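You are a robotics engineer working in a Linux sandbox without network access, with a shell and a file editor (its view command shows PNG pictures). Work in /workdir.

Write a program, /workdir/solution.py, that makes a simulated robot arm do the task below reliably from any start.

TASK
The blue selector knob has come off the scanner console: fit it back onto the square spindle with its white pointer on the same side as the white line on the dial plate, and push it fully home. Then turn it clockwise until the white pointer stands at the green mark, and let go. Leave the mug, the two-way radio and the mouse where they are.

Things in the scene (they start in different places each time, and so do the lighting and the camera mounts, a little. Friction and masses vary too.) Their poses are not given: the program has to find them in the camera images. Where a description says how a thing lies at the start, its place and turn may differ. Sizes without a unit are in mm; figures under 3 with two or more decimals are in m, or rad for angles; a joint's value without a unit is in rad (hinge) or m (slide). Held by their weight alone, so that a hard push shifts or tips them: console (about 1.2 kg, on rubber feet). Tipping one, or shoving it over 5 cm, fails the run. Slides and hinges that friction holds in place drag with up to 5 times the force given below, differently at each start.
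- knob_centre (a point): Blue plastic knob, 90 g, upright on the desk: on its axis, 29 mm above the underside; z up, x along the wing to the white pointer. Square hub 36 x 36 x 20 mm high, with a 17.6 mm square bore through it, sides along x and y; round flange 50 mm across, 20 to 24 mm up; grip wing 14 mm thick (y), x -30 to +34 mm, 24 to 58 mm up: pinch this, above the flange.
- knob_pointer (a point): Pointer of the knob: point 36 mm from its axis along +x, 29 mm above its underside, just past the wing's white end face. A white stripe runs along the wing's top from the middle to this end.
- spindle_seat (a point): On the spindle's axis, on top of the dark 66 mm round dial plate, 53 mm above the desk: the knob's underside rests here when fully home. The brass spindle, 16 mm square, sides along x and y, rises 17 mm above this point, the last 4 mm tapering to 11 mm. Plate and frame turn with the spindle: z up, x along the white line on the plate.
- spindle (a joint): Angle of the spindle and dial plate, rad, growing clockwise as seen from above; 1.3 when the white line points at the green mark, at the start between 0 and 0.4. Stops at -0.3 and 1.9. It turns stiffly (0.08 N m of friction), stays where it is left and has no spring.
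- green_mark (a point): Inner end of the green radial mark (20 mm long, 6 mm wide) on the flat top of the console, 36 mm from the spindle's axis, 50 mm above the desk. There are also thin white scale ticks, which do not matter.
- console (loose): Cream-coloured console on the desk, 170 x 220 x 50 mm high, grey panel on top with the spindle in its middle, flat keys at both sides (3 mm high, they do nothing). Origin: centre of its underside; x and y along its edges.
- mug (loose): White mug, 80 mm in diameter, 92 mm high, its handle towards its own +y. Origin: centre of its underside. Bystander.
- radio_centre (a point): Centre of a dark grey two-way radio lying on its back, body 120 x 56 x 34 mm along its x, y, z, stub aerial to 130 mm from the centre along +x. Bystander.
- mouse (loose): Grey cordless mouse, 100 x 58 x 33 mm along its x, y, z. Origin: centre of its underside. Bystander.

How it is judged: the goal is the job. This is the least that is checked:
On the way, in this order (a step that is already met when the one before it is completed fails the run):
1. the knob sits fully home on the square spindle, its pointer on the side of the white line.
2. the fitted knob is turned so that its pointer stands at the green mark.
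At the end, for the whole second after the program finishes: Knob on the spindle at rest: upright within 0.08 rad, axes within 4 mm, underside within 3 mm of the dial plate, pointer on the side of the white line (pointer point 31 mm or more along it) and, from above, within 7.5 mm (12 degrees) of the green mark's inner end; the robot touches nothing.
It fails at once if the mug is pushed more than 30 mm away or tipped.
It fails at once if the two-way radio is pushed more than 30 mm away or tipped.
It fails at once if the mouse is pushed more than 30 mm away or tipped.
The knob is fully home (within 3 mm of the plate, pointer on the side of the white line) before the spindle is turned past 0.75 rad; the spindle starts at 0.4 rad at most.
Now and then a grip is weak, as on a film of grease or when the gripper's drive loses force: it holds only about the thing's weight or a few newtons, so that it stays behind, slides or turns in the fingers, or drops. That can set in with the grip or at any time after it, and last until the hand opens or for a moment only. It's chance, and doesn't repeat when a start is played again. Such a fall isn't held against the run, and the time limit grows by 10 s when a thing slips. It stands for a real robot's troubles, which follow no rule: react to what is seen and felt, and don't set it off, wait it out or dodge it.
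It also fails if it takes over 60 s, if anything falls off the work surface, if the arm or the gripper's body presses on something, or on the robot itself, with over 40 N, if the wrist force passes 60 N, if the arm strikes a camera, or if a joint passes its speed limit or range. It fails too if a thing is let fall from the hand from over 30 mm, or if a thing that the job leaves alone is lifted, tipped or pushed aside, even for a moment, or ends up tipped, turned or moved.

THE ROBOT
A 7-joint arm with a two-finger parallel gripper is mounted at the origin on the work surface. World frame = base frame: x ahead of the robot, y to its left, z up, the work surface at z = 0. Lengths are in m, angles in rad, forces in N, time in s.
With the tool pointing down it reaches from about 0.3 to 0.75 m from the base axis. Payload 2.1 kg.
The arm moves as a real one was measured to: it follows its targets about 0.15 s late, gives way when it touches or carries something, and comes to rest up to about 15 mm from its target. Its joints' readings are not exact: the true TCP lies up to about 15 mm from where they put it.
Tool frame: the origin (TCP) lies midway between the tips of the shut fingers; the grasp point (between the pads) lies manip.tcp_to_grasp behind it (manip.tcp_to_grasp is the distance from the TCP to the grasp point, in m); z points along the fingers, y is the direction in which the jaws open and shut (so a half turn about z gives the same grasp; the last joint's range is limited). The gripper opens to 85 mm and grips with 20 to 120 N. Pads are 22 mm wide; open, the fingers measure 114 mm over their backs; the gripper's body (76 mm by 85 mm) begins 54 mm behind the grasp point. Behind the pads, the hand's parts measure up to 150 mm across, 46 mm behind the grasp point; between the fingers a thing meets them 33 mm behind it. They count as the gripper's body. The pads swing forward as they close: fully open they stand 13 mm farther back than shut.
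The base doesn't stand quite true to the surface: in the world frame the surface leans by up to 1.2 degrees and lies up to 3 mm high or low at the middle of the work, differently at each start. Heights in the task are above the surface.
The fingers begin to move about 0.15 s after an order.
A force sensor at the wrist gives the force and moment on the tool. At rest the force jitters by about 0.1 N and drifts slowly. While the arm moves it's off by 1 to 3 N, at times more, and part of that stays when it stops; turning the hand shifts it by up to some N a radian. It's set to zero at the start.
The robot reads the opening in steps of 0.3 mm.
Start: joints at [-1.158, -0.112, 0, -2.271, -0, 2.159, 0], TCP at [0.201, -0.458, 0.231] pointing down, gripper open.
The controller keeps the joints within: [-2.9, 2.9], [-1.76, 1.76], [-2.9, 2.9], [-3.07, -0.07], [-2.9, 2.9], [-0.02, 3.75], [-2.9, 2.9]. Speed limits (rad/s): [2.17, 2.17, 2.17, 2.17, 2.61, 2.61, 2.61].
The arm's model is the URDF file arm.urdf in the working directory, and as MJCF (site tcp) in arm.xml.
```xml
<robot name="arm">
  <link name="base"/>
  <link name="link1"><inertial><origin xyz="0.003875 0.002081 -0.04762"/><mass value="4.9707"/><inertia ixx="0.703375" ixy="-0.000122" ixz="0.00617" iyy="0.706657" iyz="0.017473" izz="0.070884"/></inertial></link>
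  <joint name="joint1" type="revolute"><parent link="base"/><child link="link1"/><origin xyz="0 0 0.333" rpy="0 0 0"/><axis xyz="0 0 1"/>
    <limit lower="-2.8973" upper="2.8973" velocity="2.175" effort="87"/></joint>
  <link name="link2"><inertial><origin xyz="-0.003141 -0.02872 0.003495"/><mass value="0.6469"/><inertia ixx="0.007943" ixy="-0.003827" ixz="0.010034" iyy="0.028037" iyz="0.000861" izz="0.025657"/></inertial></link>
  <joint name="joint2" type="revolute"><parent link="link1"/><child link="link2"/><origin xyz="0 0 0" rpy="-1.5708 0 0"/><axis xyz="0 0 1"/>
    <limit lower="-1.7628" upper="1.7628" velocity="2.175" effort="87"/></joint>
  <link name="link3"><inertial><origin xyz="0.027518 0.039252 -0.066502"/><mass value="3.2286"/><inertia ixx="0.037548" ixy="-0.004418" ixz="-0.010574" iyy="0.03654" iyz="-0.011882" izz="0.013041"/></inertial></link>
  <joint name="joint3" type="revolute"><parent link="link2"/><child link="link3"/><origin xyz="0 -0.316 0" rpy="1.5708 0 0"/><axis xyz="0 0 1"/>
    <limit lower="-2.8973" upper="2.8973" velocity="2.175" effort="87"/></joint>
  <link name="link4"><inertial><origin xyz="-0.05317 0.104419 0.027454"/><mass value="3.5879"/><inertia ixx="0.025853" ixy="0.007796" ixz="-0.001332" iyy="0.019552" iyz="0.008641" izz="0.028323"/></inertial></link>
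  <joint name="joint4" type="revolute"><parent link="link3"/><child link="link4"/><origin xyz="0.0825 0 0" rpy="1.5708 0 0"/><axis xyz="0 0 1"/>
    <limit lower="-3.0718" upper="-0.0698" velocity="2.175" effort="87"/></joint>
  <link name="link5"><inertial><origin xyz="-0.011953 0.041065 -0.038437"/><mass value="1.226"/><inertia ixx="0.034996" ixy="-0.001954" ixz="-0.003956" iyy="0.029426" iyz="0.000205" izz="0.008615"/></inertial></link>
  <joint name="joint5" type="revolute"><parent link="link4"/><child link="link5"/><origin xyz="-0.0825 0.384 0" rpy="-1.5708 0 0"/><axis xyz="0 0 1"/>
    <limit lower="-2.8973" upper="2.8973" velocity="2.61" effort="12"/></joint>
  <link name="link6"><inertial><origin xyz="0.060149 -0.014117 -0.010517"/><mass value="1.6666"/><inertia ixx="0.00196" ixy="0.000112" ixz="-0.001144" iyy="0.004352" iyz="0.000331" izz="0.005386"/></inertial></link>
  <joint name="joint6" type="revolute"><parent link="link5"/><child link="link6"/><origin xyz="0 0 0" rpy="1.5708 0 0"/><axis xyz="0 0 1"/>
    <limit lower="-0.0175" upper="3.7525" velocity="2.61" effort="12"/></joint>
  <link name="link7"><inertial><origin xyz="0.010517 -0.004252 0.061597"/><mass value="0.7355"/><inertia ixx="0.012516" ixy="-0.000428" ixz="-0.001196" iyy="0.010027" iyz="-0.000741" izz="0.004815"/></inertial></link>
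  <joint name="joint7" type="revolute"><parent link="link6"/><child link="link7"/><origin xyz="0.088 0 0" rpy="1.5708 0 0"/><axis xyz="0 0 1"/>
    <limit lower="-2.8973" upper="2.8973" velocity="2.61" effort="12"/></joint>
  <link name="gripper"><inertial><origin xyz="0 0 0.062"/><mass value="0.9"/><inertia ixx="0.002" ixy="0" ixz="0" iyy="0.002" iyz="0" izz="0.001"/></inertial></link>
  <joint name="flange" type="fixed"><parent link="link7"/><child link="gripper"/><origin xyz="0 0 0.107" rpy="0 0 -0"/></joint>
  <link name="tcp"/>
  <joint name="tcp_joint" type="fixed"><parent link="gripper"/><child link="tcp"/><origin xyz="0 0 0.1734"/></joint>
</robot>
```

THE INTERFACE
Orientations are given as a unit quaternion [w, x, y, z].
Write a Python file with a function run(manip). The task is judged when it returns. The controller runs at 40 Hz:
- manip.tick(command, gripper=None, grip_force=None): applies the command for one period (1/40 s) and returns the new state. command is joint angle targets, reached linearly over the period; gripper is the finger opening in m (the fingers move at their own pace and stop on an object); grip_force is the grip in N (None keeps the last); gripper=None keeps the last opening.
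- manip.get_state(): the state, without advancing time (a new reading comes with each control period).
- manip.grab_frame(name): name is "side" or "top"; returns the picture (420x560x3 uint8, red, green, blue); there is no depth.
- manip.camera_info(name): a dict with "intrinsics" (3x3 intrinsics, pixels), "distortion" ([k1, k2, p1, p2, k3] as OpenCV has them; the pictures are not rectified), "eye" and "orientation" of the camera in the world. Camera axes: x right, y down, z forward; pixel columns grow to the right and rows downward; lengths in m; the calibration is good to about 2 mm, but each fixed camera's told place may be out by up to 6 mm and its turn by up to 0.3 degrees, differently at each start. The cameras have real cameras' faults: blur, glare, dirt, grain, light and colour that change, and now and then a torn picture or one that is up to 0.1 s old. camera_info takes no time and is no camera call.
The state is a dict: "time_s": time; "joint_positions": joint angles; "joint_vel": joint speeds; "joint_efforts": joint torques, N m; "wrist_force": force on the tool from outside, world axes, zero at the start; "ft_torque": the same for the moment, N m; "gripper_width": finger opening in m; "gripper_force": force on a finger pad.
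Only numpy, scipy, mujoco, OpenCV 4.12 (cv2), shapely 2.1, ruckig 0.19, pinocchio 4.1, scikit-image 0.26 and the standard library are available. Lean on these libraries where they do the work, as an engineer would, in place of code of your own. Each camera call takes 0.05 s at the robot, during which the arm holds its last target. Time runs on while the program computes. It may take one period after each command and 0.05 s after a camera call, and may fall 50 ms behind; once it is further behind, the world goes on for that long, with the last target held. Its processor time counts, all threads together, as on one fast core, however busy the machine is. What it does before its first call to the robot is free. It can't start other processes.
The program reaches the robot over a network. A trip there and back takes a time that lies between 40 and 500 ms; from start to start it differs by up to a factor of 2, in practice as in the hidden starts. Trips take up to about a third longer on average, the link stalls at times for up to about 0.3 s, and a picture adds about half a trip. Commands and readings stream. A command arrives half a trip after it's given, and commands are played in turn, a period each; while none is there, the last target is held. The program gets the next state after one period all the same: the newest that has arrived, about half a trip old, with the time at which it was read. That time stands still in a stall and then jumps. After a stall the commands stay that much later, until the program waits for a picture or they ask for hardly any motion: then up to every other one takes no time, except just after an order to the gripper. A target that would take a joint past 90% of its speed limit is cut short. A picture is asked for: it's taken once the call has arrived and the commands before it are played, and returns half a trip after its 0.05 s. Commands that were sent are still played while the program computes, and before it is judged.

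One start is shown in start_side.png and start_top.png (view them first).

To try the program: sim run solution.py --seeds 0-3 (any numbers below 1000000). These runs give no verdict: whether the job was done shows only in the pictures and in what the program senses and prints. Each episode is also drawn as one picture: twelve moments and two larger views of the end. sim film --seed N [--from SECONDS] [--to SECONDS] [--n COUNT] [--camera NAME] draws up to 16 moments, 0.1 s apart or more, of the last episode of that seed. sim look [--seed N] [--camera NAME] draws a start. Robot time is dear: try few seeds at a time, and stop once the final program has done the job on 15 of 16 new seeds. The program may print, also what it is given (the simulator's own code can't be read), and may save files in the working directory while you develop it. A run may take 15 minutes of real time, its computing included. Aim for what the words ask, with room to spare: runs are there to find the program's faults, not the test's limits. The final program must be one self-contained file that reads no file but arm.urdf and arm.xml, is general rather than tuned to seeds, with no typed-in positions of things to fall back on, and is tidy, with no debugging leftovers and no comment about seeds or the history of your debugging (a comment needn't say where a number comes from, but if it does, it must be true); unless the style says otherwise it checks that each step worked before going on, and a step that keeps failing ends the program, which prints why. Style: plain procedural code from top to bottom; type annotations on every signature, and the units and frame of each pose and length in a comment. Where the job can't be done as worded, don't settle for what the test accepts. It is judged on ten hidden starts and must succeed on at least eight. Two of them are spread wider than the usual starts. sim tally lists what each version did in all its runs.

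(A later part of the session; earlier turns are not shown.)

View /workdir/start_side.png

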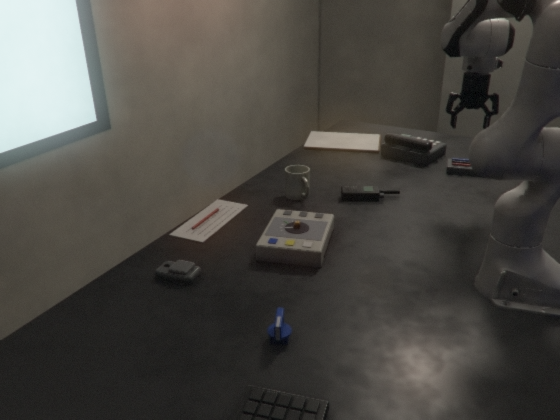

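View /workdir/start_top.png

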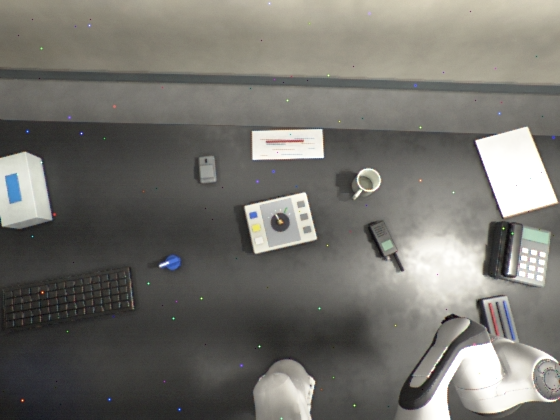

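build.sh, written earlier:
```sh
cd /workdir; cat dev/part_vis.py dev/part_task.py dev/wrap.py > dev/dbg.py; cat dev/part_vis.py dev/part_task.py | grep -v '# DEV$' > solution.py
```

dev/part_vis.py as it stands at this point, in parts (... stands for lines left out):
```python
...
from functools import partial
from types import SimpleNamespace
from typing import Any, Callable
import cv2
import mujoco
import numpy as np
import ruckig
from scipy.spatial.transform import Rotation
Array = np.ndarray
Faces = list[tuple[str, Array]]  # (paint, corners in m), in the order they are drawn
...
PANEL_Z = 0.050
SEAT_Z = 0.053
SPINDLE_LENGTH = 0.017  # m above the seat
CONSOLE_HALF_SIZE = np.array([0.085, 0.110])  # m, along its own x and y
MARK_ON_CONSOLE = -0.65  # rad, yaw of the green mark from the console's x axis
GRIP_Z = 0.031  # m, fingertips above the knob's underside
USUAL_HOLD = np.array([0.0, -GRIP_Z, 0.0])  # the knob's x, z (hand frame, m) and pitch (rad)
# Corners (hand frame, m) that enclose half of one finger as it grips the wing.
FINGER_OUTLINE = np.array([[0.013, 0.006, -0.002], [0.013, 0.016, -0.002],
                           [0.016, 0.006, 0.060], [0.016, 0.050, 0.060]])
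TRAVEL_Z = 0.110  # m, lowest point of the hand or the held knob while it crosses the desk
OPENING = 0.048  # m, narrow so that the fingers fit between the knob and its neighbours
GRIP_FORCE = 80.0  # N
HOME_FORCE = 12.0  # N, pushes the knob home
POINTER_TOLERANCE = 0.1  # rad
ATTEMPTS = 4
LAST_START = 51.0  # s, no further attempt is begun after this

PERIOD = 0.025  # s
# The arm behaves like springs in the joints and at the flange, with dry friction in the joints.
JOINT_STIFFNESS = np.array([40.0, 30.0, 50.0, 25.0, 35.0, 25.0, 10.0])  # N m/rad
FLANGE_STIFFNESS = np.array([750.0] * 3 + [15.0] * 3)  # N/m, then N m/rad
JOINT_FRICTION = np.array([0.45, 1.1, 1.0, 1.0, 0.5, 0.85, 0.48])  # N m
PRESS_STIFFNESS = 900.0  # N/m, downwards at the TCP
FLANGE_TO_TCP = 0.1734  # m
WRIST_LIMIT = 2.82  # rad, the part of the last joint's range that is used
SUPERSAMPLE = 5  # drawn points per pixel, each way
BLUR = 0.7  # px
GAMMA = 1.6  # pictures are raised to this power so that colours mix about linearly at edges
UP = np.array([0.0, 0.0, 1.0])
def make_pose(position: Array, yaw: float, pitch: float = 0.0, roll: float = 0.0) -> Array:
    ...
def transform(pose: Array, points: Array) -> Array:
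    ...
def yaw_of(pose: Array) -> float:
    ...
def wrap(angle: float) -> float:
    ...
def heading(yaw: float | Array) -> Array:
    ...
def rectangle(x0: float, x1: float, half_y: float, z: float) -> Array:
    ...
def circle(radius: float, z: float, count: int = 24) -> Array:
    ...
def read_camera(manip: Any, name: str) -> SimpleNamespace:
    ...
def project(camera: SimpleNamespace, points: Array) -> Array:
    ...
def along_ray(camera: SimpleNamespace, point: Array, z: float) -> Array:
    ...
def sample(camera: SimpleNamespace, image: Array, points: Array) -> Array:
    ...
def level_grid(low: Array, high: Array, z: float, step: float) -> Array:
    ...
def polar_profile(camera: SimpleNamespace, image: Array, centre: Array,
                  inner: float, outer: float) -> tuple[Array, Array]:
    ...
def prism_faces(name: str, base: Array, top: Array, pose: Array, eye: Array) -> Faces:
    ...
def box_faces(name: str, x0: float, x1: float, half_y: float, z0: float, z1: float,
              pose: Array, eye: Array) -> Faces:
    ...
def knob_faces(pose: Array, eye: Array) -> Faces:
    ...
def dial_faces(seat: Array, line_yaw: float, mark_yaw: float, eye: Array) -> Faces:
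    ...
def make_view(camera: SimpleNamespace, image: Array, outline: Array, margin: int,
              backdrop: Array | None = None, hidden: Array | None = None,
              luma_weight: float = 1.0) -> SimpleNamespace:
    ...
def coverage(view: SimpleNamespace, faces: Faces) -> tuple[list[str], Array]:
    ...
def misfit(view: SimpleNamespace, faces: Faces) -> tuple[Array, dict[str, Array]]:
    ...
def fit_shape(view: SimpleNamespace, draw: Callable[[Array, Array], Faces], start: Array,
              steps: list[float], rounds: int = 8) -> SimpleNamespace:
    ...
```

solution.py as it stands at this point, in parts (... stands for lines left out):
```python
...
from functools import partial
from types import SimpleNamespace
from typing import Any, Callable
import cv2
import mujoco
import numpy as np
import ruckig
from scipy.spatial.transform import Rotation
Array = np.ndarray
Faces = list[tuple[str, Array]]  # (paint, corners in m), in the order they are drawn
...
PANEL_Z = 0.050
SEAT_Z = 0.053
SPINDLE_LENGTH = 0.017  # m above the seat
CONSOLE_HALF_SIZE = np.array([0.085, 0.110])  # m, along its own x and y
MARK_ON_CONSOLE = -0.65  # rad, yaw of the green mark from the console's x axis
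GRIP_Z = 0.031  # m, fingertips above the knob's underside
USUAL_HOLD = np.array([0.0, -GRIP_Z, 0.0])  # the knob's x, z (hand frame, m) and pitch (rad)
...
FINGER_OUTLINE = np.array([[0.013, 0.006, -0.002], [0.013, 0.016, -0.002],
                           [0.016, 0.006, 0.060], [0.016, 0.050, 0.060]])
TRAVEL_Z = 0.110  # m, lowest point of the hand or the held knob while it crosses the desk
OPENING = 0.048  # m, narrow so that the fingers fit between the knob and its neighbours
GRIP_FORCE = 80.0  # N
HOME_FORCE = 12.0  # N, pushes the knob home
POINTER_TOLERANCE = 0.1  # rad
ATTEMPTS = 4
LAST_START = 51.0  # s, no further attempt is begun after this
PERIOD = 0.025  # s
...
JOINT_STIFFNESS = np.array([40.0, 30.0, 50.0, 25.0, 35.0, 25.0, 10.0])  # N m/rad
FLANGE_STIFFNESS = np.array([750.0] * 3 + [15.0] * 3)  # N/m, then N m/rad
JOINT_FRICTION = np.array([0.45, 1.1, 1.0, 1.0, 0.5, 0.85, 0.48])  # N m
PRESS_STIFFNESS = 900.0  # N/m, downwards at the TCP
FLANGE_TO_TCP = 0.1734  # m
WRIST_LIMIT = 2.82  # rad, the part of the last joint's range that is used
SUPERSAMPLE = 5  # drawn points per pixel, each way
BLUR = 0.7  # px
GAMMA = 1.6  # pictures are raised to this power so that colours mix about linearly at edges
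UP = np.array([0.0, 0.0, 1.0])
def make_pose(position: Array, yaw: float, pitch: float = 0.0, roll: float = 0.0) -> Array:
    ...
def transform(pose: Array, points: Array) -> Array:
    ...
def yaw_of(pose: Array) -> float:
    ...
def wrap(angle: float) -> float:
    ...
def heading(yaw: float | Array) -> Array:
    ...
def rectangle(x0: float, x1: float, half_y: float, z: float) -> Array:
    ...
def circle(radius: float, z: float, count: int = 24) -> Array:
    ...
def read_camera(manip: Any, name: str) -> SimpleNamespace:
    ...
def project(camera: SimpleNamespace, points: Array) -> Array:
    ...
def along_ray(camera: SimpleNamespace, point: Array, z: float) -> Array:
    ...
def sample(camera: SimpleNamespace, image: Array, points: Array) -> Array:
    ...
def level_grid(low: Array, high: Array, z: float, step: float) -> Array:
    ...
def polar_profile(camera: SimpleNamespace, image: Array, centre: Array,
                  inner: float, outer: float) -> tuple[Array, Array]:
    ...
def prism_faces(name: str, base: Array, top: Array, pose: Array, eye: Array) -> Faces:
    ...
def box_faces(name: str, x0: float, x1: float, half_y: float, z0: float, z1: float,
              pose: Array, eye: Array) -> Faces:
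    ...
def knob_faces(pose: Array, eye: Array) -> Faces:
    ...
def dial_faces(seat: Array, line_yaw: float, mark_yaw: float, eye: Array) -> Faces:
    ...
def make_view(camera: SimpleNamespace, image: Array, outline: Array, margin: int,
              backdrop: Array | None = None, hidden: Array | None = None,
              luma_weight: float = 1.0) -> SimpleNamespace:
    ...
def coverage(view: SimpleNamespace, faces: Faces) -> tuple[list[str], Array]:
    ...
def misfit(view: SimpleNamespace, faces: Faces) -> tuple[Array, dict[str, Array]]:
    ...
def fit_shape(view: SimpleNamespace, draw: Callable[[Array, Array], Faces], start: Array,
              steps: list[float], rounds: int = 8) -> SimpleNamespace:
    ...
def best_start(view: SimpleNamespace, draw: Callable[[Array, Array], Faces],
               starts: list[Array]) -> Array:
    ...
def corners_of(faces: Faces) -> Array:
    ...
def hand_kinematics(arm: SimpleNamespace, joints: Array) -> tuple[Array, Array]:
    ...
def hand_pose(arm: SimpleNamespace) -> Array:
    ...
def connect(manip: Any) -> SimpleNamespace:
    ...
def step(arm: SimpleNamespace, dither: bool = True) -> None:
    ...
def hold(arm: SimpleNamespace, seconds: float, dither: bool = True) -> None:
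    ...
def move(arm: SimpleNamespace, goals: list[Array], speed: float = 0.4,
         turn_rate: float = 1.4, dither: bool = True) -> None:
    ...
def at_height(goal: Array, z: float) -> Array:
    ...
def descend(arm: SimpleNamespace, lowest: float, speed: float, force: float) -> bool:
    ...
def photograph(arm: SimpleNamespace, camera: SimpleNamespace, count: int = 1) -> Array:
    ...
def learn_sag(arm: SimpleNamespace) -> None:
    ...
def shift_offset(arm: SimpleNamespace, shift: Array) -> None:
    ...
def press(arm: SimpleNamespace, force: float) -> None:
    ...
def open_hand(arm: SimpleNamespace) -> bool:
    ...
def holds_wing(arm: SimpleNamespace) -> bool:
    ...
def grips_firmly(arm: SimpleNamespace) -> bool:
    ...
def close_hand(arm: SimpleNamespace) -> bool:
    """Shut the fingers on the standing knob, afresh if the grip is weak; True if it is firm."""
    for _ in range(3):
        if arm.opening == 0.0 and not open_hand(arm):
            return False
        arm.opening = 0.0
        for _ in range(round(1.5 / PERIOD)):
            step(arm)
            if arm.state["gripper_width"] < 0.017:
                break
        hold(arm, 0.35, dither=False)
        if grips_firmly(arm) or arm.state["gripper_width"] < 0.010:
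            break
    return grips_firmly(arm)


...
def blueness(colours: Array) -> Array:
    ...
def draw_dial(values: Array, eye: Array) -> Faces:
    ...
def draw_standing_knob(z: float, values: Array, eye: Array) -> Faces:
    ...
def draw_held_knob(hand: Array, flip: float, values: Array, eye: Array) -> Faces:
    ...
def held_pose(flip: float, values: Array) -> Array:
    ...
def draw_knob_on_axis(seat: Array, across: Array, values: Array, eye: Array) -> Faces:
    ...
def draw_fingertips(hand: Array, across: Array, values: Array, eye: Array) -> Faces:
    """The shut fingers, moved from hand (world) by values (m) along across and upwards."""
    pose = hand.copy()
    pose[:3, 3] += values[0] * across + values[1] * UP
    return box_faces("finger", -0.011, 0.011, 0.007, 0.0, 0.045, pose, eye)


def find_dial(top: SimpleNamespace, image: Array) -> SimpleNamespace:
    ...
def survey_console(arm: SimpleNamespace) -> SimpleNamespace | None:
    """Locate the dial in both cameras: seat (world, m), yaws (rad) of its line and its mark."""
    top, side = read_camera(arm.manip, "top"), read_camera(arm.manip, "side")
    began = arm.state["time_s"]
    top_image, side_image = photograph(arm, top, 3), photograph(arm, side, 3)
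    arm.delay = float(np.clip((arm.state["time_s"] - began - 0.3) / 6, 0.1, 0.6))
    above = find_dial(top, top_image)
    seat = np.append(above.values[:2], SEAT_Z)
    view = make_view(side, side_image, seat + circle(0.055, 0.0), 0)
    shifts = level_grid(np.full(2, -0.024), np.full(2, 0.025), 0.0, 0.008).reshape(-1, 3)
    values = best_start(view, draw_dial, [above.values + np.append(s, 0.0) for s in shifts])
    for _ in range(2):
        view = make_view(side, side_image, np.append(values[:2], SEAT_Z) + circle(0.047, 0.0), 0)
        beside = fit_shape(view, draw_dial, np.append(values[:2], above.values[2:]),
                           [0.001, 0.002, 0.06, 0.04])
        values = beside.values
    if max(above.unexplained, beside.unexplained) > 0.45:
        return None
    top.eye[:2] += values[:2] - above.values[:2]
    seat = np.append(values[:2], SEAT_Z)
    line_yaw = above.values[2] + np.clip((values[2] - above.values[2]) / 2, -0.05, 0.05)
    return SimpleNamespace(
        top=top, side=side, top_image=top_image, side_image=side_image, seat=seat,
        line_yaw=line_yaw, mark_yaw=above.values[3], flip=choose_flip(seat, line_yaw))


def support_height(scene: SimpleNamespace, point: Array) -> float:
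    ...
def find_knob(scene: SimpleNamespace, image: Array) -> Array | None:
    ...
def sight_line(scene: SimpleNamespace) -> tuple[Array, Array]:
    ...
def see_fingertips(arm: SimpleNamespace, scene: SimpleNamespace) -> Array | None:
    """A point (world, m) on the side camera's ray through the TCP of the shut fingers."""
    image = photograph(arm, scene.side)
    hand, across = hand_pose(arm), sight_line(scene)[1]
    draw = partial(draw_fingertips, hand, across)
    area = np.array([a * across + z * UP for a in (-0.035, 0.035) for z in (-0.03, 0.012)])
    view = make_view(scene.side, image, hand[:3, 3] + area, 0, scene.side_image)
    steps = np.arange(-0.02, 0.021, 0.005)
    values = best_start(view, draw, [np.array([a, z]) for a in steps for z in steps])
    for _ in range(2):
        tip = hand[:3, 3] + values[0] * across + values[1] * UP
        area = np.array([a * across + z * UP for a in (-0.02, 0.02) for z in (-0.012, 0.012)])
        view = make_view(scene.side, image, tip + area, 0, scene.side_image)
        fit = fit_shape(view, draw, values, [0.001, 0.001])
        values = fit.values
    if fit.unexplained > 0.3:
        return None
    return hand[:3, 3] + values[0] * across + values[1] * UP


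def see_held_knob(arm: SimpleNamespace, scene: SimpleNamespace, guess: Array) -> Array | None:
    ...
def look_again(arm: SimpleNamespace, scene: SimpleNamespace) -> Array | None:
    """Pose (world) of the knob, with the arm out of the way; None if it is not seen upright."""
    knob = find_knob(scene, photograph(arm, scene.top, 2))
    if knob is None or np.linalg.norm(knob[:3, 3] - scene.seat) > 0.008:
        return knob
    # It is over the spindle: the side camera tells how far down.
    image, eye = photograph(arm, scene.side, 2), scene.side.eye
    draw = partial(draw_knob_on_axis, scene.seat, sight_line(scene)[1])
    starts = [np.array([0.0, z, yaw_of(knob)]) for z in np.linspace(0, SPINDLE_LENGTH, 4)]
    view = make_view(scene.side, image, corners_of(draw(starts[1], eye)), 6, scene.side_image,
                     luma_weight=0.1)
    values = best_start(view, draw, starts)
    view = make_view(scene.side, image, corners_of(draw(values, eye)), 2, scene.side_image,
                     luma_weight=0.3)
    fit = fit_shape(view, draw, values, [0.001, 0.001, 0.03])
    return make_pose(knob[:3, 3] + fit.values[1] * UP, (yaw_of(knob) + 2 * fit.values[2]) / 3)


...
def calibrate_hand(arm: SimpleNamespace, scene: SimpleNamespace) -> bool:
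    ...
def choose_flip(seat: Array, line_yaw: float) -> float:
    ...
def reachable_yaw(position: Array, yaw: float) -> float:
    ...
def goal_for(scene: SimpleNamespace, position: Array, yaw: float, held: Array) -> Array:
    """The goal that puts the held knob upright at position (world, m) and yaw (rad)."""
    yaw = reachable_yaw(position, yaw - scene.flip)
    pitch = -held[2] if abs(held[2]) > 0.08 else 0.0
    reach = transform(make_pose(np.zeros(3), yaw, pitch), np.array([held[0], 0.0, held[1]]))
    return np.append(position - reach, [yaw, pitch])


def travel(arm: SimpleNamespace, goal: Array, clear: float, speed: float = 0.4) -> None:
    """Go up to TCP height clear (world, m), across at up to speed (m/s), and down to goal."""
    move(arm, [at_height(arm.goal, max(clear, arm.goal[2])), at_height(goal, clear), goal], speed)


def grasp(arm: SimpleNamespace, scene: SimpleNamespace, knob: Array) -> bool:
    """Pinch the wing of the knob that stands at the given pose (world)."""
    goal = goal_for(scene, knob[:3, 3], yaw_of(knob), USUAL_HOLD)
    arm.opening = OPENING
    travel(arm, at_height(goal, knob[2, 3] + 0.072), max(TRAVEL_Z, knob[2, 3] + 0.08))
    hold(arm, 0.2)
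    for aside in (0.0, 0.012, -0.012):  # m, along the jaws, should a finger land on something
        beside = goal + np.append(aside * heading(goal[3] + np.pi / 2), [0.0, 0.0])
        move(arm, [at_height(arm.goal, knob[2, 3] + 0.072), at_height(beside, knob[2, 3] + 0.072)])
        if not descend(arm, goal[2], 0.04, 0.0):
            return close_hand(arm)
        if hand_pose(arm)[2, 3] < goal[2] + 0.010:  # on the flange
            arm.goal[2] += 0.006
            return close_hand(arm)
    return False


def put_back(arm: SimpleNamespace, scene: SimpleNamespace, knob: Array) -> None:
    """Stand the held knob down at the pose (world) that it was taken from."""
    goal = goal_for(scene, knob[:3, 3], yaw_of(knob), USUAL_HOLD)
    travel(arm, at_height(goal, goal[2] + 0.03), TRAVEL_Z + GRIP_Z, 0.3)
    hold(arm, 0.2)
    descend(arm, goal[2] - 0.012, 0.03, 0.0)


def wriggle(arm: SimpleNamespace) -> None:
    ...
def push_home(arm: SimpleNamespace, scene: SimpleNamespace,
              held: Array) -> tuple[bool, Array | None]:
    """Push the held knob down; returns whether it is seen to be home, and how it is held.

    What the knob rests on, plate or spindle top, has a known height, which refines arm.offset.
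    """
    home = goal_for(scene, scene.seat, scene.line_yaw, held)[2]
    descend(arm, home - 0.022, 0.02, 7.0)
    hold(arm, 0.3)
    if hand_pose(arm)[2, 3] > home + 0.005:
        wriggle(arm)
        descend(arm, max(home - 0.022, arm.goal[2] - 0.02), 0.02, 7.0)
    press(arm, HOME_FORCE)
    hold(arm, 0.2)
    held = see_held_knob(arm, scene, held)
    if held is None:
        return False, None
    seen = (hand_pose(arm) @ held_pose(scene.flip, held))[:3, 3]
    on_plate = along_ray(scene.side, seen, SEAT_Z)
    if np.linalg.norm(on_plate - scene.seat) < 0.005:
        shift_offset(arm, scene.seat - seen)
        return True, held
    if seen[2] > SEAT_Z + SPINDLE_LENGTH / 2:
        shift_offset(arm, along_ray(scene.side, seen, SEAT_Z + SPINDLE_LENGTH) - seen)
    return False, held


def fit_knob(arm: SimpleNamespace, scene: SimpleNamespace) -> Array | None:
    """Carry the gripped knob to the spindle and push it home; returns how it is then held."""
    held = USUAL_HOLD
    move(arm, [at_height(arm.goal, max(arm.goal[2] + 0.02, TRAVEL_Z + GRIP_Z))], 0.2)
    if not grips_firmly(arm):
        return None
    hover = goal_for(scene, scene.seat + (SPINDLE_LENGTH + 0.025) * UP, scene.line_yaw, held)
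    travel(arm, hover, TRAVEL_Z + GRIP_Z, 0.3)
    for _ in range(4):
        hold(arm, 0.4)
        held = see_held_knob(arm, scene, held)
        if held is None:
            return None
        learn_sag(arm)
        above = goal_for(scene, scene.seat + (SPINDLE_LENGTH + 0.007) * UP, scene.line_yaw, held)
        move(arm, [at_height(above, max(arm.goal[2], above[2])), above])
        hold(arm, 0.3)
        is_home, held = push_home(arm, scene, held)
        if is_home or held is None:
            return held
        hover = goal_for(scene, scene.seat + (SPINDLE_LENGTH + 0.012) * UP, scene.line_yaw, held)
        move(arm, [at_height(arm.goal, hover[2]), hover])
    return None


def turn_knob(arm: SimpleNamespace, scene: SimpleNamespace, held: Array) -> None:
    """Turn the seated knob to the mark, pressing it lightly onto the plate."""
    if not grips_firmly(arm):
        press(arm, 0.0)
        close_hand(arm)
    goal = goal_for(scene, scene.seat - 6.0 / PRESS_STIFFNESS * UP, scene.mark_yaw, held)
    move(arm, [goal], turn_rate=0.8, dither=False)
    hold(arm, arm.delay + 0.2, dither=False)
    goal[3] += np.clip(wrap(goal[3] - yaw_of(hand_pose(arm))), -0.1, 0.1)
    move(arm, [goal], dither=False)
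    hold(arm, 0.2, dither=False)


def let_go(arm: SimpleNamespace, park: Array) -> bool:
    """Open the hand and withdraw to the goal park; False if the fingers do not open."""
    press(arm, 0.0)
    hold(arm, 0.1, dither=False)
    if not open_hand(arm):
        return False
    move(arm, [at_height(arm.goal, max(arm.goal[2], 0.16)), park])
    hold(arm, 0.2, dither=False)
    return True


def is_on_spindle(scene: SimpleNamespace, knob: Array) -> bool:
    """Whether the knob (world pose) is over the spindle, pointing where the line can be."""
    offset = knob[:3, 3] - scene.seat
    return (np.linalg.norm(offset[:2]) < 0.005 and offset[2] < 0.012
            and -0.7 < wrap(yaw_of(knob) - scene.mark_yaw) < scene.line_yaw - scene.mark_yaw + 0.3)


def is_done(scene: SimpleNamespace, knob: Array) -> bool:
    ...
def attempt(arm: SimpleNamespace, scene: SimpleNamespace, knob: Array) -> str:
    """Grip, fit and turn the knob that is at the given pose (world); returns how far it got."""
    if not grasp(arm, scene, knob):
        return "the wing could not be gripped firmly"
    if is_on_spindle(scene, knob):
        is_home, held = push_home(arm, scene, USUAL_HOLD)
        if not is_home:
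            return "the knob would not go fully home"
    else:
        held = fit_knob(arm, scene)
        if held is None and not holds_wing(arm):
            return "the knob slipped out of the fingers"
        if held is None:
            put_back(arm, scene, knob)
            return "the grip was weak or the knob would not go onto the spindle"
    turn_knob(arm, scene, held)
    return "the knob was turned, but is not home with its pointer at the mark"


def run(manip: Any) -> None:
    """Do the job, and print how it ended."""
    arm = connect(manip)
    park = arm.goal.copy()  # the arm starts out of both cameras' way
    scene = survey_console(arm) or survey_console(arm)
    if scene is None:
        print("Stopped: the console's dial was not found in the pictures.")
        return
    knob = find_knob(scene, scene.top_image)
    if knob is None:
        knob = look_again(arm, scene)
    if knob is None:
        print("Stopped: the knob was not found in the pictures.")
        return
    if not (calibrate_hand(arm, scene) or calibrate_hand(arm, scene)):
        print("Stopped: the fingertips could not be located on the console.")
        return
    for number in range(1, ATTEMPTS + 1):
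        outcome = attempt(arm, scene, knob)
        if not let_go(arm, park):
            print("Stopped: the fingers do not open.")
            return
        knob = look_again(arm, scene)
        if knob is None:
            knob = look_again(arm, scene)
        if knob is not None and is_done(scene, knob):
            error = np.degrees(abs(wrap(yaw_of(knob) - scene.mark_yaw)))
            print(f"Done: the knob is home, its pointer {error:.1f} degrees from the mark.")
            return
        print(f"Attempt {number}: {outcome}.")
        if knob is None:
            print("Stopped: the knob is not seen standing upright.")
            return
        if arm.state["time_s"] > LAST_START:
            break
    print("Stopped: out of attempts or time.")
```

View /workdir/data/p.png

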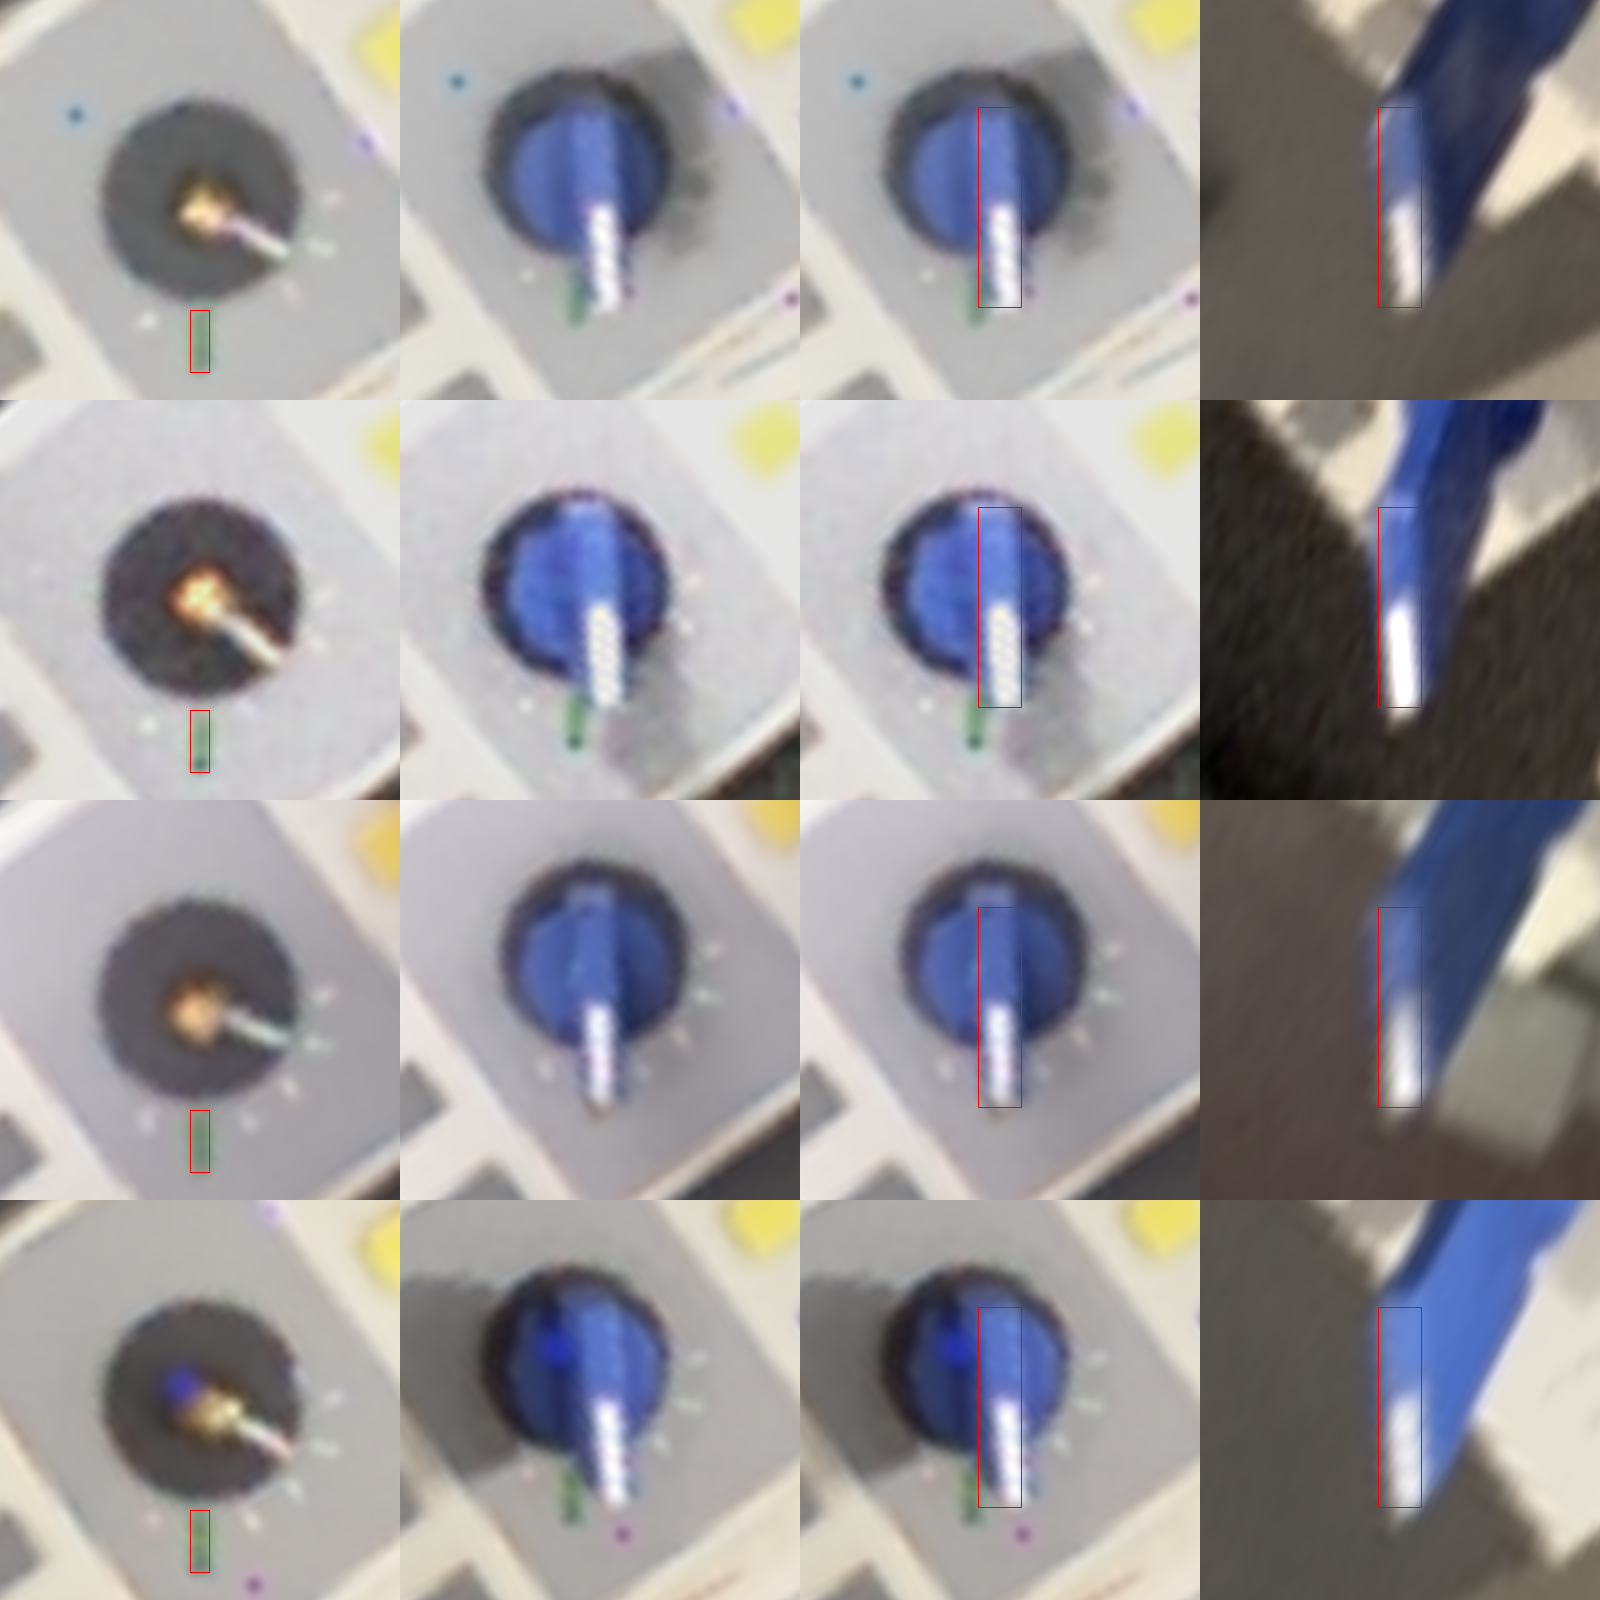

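```bash
cd /workdir; python3 - <<'E'
s=open('dev/part_task.py').read()
def R(a,b):
    global s
    assert s.count(a)==1,(a,s.count(a));s=s.replace(a,b)
R('box_faces("finger", -0.011, 0.011, 0.007,','box_faces("finger", -0.011, 0.011, 0.0055,')
R('''    view = make_view(side, side_image, seat + circle(0.055, 0.0), 0)
    shifts = level_grid(np.full(2, -0.024), np.full(2, 0.025), 0.0, 0.008).reshape(-1, 3)''','''    view = make_view(side, side_image, seat + circle(0.06, 0.0), 0)
    shifts = level_grid(np.full(2, -0.04), np.full(2, 0.041), 0.0, 0.008).reshape(-1, 3)''')
R('''    top.eye[:2] += values[:2] - above.values[:2]
    seat = np.append(values[:2], SEAT_Z)
''','''    gap = np.append(values[:2] - above.values[:2], 0.0)  # m, world minus top frame
    top.eye += gap
    seat = np.append(values[:2], SEAT_Z)
''')
R("side_image=side_image, seat=seat,","side_image=side_image, seat=seat, gap=gap,")
R('''    if not (calibrate_hand''','''    shift_offset(arm, scene.gap)  # a first guess: the top camera judges level positions better
    if not (calibrate_hand''')
R("for z in (-0.03, 0.012)","for z in (-0.035, 0.012)")
R("steps = np.arange(-0.02, 0.021, 0.005)\n","steps = np.arange(-0.025, 0.026, 0.005)\n")
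R('''def travel(''','''def grip_goal(arm: SimpleNamespace, scene: SimpleNamespace, knob: Array) -> Array:
    """The goal for gripping the knob at the given pose (world), however far from the dial.

    The arm's own share of arm.offset was measured at the dial and swings round with the arm.
    """
    own = arm.offset - scene.gap
    swing = np.arctan2(knob[1, 3], knob[0, 3]) - np.arctan2(scene.seat[1], scene.seat[0])
    drift = transform(make_pose(np.zeros(3), swing), own) - own
    return goal_for(scene, knob[:3, 3] - drift, yaw_of(knob), USUAL_HOLD)


def travel(''')
s=s.replace("goal = goal_for(scene, knob[:3, 3], yaw_of(knob), USUAL_HOLD)","goal = grip_goal(arm, scene, knob)")
R('''    goal = goal_for(scene, scene.seat - 6.0 / PRESS_STIFFNESS * UP, scene.mark_yaw, held)''','''    goal = goal_for(scene, scene.seat - 6.0 / PRESS_STIFFNESS * UP, scene.mark_yaw - OVERTURN, held)''')
open('dev/part_task.py','w').write(s)
s=open('dev/part_vis.py').read()
R("POINTER_TOLERANCE =","OVERTURN = 0.04  # rad, the released knob stands about this far behind the hand's yaw\nPOINTER_TOLERANCE =")
open('dev/part_vis.py','w').write(s)
E
sh dev/build.sh
cat > dev/inj_drop.py <<'E'
_tick=_Log.tick
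def _t2(s,q,g=None,f=None):
    st=s.L[-1][2] if s.L else None
    if not hasattr(s,'n'): s.n=0;s.at=None
    if st and st['gripper_force']>50: s.n+=1
    if s.n==DROP_AT and s.at is None: s.at=len(s.L);print('INJECT drop',st['time_s'])
    if s.at is not None and len(s.L)<s.at+4: g=0.03
    return _tick(s,q,g,f)
_Log.tick=_t2
E
cat > dev/inj_misc.py <<'E'
_gf=grips_firmly;_n=[0,0]
def grips_firmly(arm):
    r=_gf(arm)
    if hand_pose(arm)[2,3]>0.11 and not _n[0]: _n[0]=1;print('INJECT weak');return False
    return r
_tk=turn_knob
def turn_knob(arm,scene,held):
    global OVERTURN
    OVERTURN=0.04 if _n[1] else -0.5;_n[1]=1;_tk(arm,scene,held)
E
(cat dev/dbg.py; echo DROP_AT=85; cat dev/inj_drop.py) > dev/drop.py; cat dev/dbg.py dev/inj_misc.py > dev/misc.py
sim run dev/drop.py --seeds 20-22; sim run dev/misc.py --seeds 23
```

```text
seed 20: ran (22.77 s, 1.45 s of it while the program computed)
  peaks (forces smoothed over 0.04 s; joint_speed as a share of its limit): {'wrist_N': 11.74, 'joint_speed': 0.48}
  printed:
    dial [ 0.4888 -0.0376  0.5231 -0.6637] 0.20980816385341183 [ 0.4968 -0.0417  0.4927 -0.6624] 0.04444427885805789 0.14583333333333334
    knob 0.0 [ 0.4422 -0.2188  4.3168] 0.15423265395538222 [0.149 0.152]
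    tips [ 0.0059 -0.0069] 0.0453761655077539
    offset 6.7 [-0.0061 -0.0005 -0.006 ] [-0.0003  0.0003 -0.0039]
    close 12.65 80.21381378173828 0.0127
    INJECT drop 14.425
    Attempt 1: the knob slipped out of the fingers.
    Stopped: the knob is not seen standing upright.
    data/run_93903.pkl
seed 21: stopped at 60.00 s: out of time (60.0 s, 1.93 s of it while the program computed)
  peaks (forces smoothed over 0.04 s; joint_speed as a share of its limit): {'wrist_N': 11.56, 'joint_speed': 0.54}
  printed:
    dial [ 0.6873 -0.0574  0.176  -0.8843] 0.04704835789598065 [ 0.6707 -0.0516  0.1909 -0.8886] 0.049116523264447376 0.16805
    knob 0.0 [ 0.5247 -0.344   5.1779] 0.09684043141569189 [0.0835]
    tips [-0.0018 -0.0112] 0.0688427767980842
    offset 6.6583 [-0.0019  0.0077 -0.0078] [ 0.0009  0.0003 -0.0036]
    close 11.8 78.53476166725159 0.012954
    INJECT drop 13.575
    knob 0.05 [ 0.6222 -0.0257  1.2637] 0.24817238143145406 [0.2252 0.2307]
    Attempt 1: the knob slipped out of the fingers.
    close 24.975 72.66144955385244 0.024384
    close 27.1667 76.3982656801818 0.024384
    close 29.3333 76.93881616549334 0.02413
    knob 0.05 [ 0.6293 -0.0297  1.1884] 0.24186040025791009 [0.2531 0.2665]
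    Attempt 2: the wing could not be gripped firmly.
    close 39.75 81.74773581326008 0.023875999999999998
    close 41.9583 74.89754386246204 0.024384
    close 44.15 75.17233432154171 0.024384
    knob 0.05 [ 0.6365 -0.0311  1.2657] 0.2422802248645459 [0.2794 0.2801]
    Attempt 3: the wing could not be gripped firmly.
    close 54.5167 74.71825371030718 0.02413
    close 56.7083 75.79189061187208 0.024384
    close 58.9083 77.10131087573245 0.024384
seed 22: ran (40.57 s, 1.92 s of it while the program computed)
  peaks (forces smoothed over 0.04 s; joint_speed as a share of its limit): {'wrist_N': 16.31, 'joint_speed': 0.71}
  printed:
    dial [ 0.4833  0.0105  0.5513 -0.529 ] 0.18477144094996237 [ 0.4831  0.0165  0.5473 -0.566 ] 0.044548786646603944 0.13194999999999998
    knob 0.0 [0.5648 0.3641 4.8488] 0.13055034378538363 [0.1274 0.1268]
    tips [ 0.0104 -0.0056] 0.02814868512771251
    offset 6.8917 [-0.0101 -0.0025 -0.0048] [ 0.0003 -0.0003 -0.0037]
    close 12.4917 81.96406960487366 0.012446
    INJECT drop 14.2833
    knob 0.0 [0.4605 0.1633 0.1921] 0.1158527149333676 [0.2077 0.2686]
    Attempt 1: the knob slipped out of the fingers.
    close 25.1667 81.50284767150879 0.012446
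    held 28.0583 [ 0.0003 -0.0352  0.0027] 0.0645606484470997 [-0.0002  0.0011  0.0378] 81.16721749305725 [ 0.3709 -0.3031 -0.6218]
    touch -0.0018848037316206295
    held 31.725 [ 0.0009 -0.0341 -0.0117] 0.08320597264159377 [ 0.0027 -0.0012 -0.001 ] 82.84140586853027 [ 0.1724 -0.9371 11.0837]
    under [0.002  0.0005 0.    ]
    turn -0.026003593528440838 0.012446 82.06292152404785 [0.0164 0.1353 0.1114]
    knob 0.053 [0.4866 0.0186 5.6858] 0.12962818849836913 [0.2128 0.1265]
    final [ 0.0003 -0.0018] [0.0035 0.0021 0.    ] -0.024666958060839406 -0.06847499914744226 0.04372415675332096
    Done: the knob is home, its pointer 2.2 degrees from the mark.
    data/run_56366.pkl
seed 20 drawn, picture: /workdir/pics/film_25_20.png
seed 21 drawn, picture: /workdir/pics/film_25_21.png
seed 22 drawn, picture: /workdir/pics/film_25_22.png
3 run
seed 23: ran (55.63 s, 2.42 s of it while the program computed)
  peaks (forces smoothed over 0.04 s; joint_speed as a share of its limit): {'wrist_N': 14.06, 'joint_speed': 0.72}
  printed:
    dial [ 0.6043 -0.051   0.1045 -0.8711] 0.06727940207884704 [ 0.6059 -0.048   0.1047 -0.8797] 0.029822880515328137 0.18194999999999997
    knob 0.0 [ 0.5183 -0.264   2.7397] 0.048772761942728775 [0.0481 0.0475]
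    tips [ 0.0083 -0.0115] 0.062273476591236145
    offset 6.5417 [-0.0085 -0.0013 -0.0102] [ 0.0007  0.     -0.0036]
    close 13.35 80.08465647697449 0.0127
    INJECT weak
    knob 0.0 [ 0.5173 -0.2634  2.9995] 0.05553400245983168 [0.0533 0.053 ]
    Attempt 1: the grip was weak or the knob would not go onto the spindle.
    close 25.775 79.65847134590149 0.0127
    held 30.675 [-0.0011 -0.0308  0.0555] 0.036217591286896715 [-0.0011  0.0003  0.0415] 79.32808756828308 [-0.7191  0.6546 -0.9927]
    touch 0.00017333789068435523
    held 34.3083 [-0.0007 -0.0298  0.041 ] 0.04483801963748028 [ 0.0018 -0.0013  0.0009] 81.47091865539551 [-5.4768 -0.4272 13.2444]
    under [ 0.0027 -0.0029  0.    ]
    turn -0.027864358834096326 0.0127 80.89999079704285 [-0.3925  1.0175  0.206 ]
    knob 0.053 [ 0.6061 -0.0479  6.0046] 0.04480155733108915 [0.0596 0.0595]
    final [-0.0002 -0.0009] [0.0002 0.0001 0.    ] 0.5224670004064778 0.592515824128435 0.03755960742557819
    Attempt 2: the knob was turned, but is not home with its pointer at the mark.
    close 45.4833 78.24489712715149 0.0127
    touch 6.1681228110122e-06
    held 47.25 [ 0.0022 -0.0309 -0.0428] 0.06011180114661277 [ 0.0027 -0.001  -0.    ] 79.97495770454407 [-3.186   0.5807 12.3829]
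    under [ 0.0027 -0.0009  0.    ]
    turn -0.02710442673655855 0.0127 79.6351969242096 [-0.2828  1.4316  0.2042]
    knob 0.053 [ 0.6067 -0.0482  5.4275] 0.0536295522313109 [0.2172 0.0642]
    final [-0.0003 -0.0006] [ 0.0008 -0.0002  0.    ] -0.0071918715206851225 0.015381406576135959 0.04323019693465122
    Done: the knob is home, its pointer 0.0 degrees from the mark.
    data/run_56365.pkl
seed 23 drawn, picture: /workdir/pics/film_26_23.png
1 run
```

```bash
cd /workdir; sim film --seed 20 --from 14.3 --to 15.8 --n 12; python3 -c "
import cv2,numpy as np
cv2.imwrite('data/p.png',np.vstack([cv2.imread('pics/film_25_%d.png'%i)[675:] for i in (20,21)]))"
```

View /workdir/data/p.png

```text
picture: /workdir/pics/part_0_20.png
```

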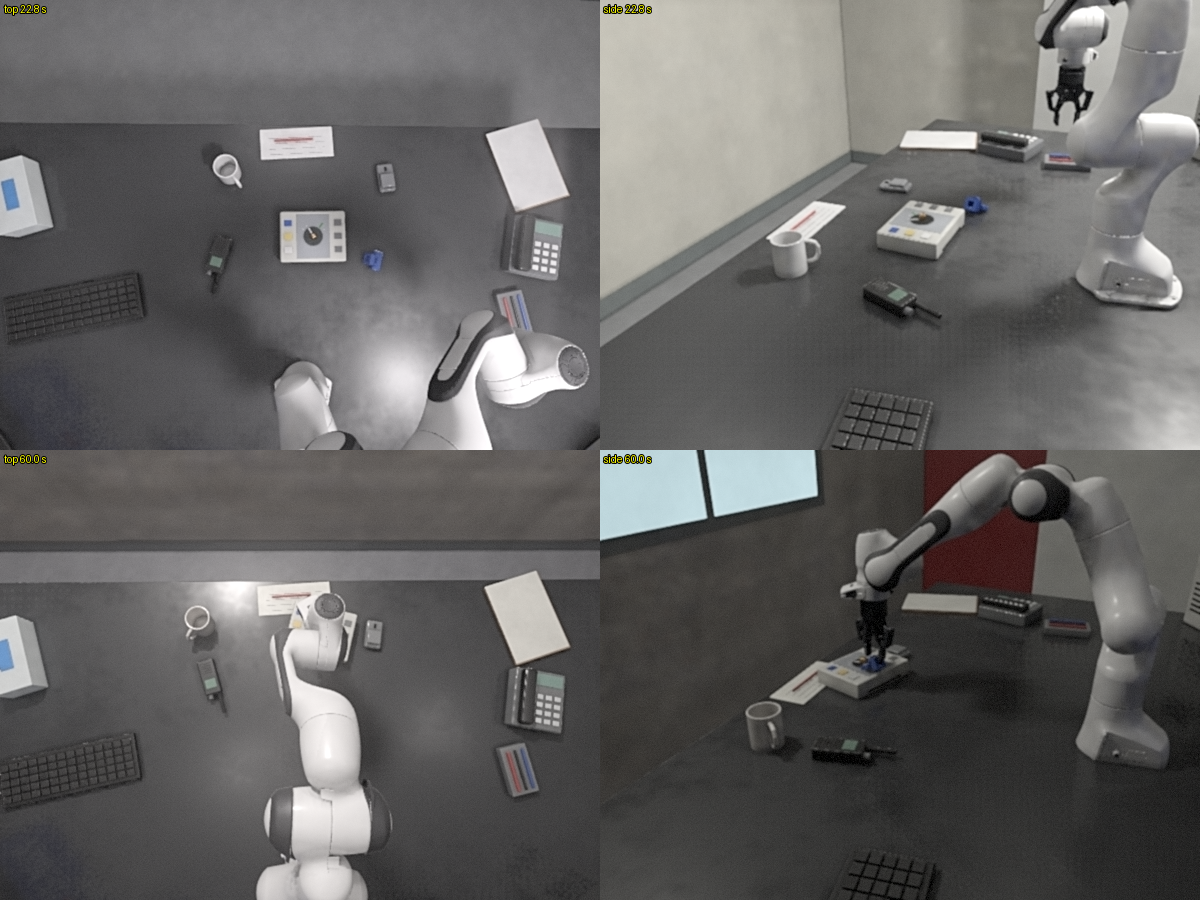

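```bash
cd /workdir; python3 - <<'E'
s=open('dev/part_task.py').read()
def R(a,b):
    global s
    assert s.count(a)==1,(a,s.count(a));s=s.replace(a,b)
R('''        if grips_firmly(arm) or arm.state["gripper_width"] < 0.010:''','''        if grips_firmly(arm) or not holds_wing(arm):''')
R('''    hold(arm, 0.2)
    held = see_held_knob(arm, scene, held)
    if held is None:
        return False, None''','''    hold(arm, 0.2)
    # The knob may have slid in the fingers, but it must be near the spindle's middle height.
    midway = SEAT_Z + SPINDLE_LENGTH / 2
    held = see_held_knob(arm, scene, np.array([held[0], midway - hand_pose(arm)[2, 3], held[2]]))
    if held is None:
        return False, None''')
R("    if seen[2] > SEAT_Z + SPINDLE_LENGTH / 2:","    if seen[2] > midway:")
R("if abs(held[2]) > 0.08 else 0.0","if abs(held[2]) > 0.1 else 0.0  # less fits within the bore's play")
R('''    goal = goal_for(scene, scene.seat - 6.0 / PRESS_STIFFNESS * UP, scene.mark_yaw - OVERTURN, held)''','''    goal = goal_for(scene, scene.seat - HOME_FORCE / 2 / PRESS_STIFFNESS * UP,
                    scene.mark_yaw - OVERTURN, np.append(held[:2], -arm.goal[4]))''')
R('''    if not grips_firmly(arm):
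        press(arm, 0.0)
        close_hand(arm)
''','''    if not grips_firmly(arm):
        press(arm, 0.0)
        if not close_hand(arm):
            return False
''')
R('''held: Array) -> None:
    """Turn the seated knob to the mark, pressing it lightly onto the plate."""''','''held: Array) -> bool:
    """Turn the seated knob to the mark, pressing it lightly; False if it cannot be gripped."""''')
R('''    hold(arm, 0.2, dither=False)


def let_go''','''    hold(arm, 0.2, dither=False)
    return True


def let_go''')
R('''    turn_knob(arm, scene, held)
''','''    if not turn_knob(arm, scene, held):
        return "the fitted knob could not be gripped firmly"
''')
R('''    return make_pose(knob[:3, 3] + fit.values[1] * UP,''','''    if fit.unexplained > 0.35:
        return None
    return make_pose(knob[:3, 3] + fit.values[1] * UP,''')
R("np.linalg.norm(knob[:3, 3] - scene.seat) > 0.008","np.linalg.norm(knob[:3, 3] - scene.seat) > 0.012")
R("np.linalg.norm(offset[:2]) < 0.005 and offset[2] < 0.012","np.linalg.norm(offset[:2]) < 0.007 and offset[2] < 0.012")
open('dev/part_task.py','w').write(s)
s=open('dev/part_vis.py').read()
R("LAST_START = 51.0","LAST_START = 49.0")
open('dev/part_vis.py','w').write(s)
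E
sh dev/build.sh
cat > dev/inj_miss.py <<'E'
_fk=find_knob;_n=[0,0]
def find_knob(scene,image):
    k=_fk(scene,image)
    if not _n[0]: _n[0]=1;k[:3,3]+=0.023*k[:3,1];print('INJECT knob 23 mm aside')
    return k
_ft=fit_knob
def fit_knob(arm,scene):
    if not _n[1]: _n[1]=1;r=scene.seat-scene.side.eye;shift_offset(arm,0.011*r/np.linalg.norm(r));print('INJECT 11 mm depth error')
    return _ft(arm,scene)
E
cat dev/dbg.py dev/inj_miss.py > dev/miss.py; sim run dev/miss.py --seeds 24-25
```

```text
seed 24: ran (8.62 s, 0.91 s of it while the program computed)
  peaks (forces smoothed over 0.04 s; joint_speed as a share of its limit): {'wrist_N': 2.51, 'joint_speed': 0.54}
  printed:
    dial [ 0.5248  0.0865  0.4576 -0.6355] 0.03466457581151149 [ 0.536   0.0673  0.4152 -0.6561] 0.03289911166364644 0.18333333333333332
    knob 0.0 [ 0.5169 -0.2174  1.2365] 0.06343445503279192 [0.0548 0.0598]
    INJECT knob 23 mm aside
    tips [ 0.0129 -0.0181] 0.4473069671806912
    tips [ 0.0118 -0.0159] 0.42538771612983456
    Stopped: the fingertips could not be located on the console.
    data/run_84487.pkl
seed 25: ran (51.23 s, 2.73 s of it while the program computed)
  peaks (forces smoothed over 0.04 s; joint_speed as a share of its limit): {'wrist_N': 14.98, 'joint_speed': 0.68}
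  printed:
    dial [ 0.5355 -0.1331  0.5226 -0.7331] 0.03820338893502243 [ 0.5372 -0.1362  0.4545 -0.7441] 0.038691328477123234 0.17500000000000002
    knob 0.0 [0.4846 0.2425 4.0792] 0.1400350784584543 [0.1278]
    INJECT knob 23 mm aside
    tips [ 0.0084 -0.011 ] 0.021565582209314274
    offset 6.95 [-0.0101  0.0032 -0.0079] [ 0.0004 -0.0002 -0.0038]
    close 13.0917 81.5777063369751 0.012446
    INJECT 11 mm depth error
    held 17.5167 [-0.0035 -0.0329  0.0207] 0.030014645598810834 [-0.0033 -0.0009  0.0395] 81.48623943328857 [-0.0644 -0.0877 -0.8408]
    touch 0.01301952374390343
    held 22.2833 [-0.0029 -0.0337 -0.0128] 0.03606176842409261 [ 0.0033 -0.0014  0.0119] 82.98578023910522 [1.3951 0.0459 9.2622]
    under [ 0.0133 -0.0251  0.    ]
    held 23.925 [-0.0032 -0.0335 -0.0022] 0.07222531154186865 [-0.0005 -0.0004  0.0293] 81.44932150840759 [-0.3061 -0.0637 -0.8309]
    touch 0.017044079576788065
    held 28.8667 [-0.0039 -0.0324  0.0349] 0.04324939123419472 [ 0.0025 -0.0025  0.0013] 82.91438698768616 [ 1.7563 -0.1081  8.9335]
    under [ 0.0036 -0.0052  0.    ]
    held 30.4417 [-0.0035 -0.0338  0.0122] 0.08277880166233882 [-0.0001 -0.      0.0272] 81.44325256347656 [ 0.2997  0.061  -0.7283]
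    touch 0.01400151408861848
    held 35.2583 [-0.004  -0.0326  0.0274] 0.053262474205435104 [ 0.0031 -0.0017  0.0011] 83.55886816978455 [-3.2749 -0.0896 13.1751]
    under [ 0.0039 -0.0038  0.    ]
    held 36.8083 [-0.0031 -0.034   0.0006] 0.07996991963388467 [0.0034 0.0007 0.0266] 81.4493715763092 [-0.2681 -0.067  -0.7084]
    touch 0.016295992908396104
    held 42.2417 [-0.004  -0.0326  0.0335] 0.042539405133039415 [ 0.0019 -0.0019  0.0011] 82.77774453163147 [3.2363 0.2097 7.3864]
    under [ 0.0028 -0.0041  0.    ]
    turn -0.03217821422552403 0.012446 82.7209460735321 [0.0658 0.9049 0.2289]
    knob 0.053 [ 0.5393 -0.135   5.5376] 0.05942710488756281 [0.2289 0.2962 0.0818]
    final [-0.0018 -0.0004] [0.0021 0.0012 0.    ] -0.04598342330859495 -0.012553915191022114 0.05127980556888527
    Done: the knob is home, its pointer 2.0 degrees from the mark.
    data/run_77216.pkl
seed 24 drawn, picture: /workdir/pics/film_28_24.png
seed 25 drawn, picture: /workdir/pics/film_28_25.png
2 run
```

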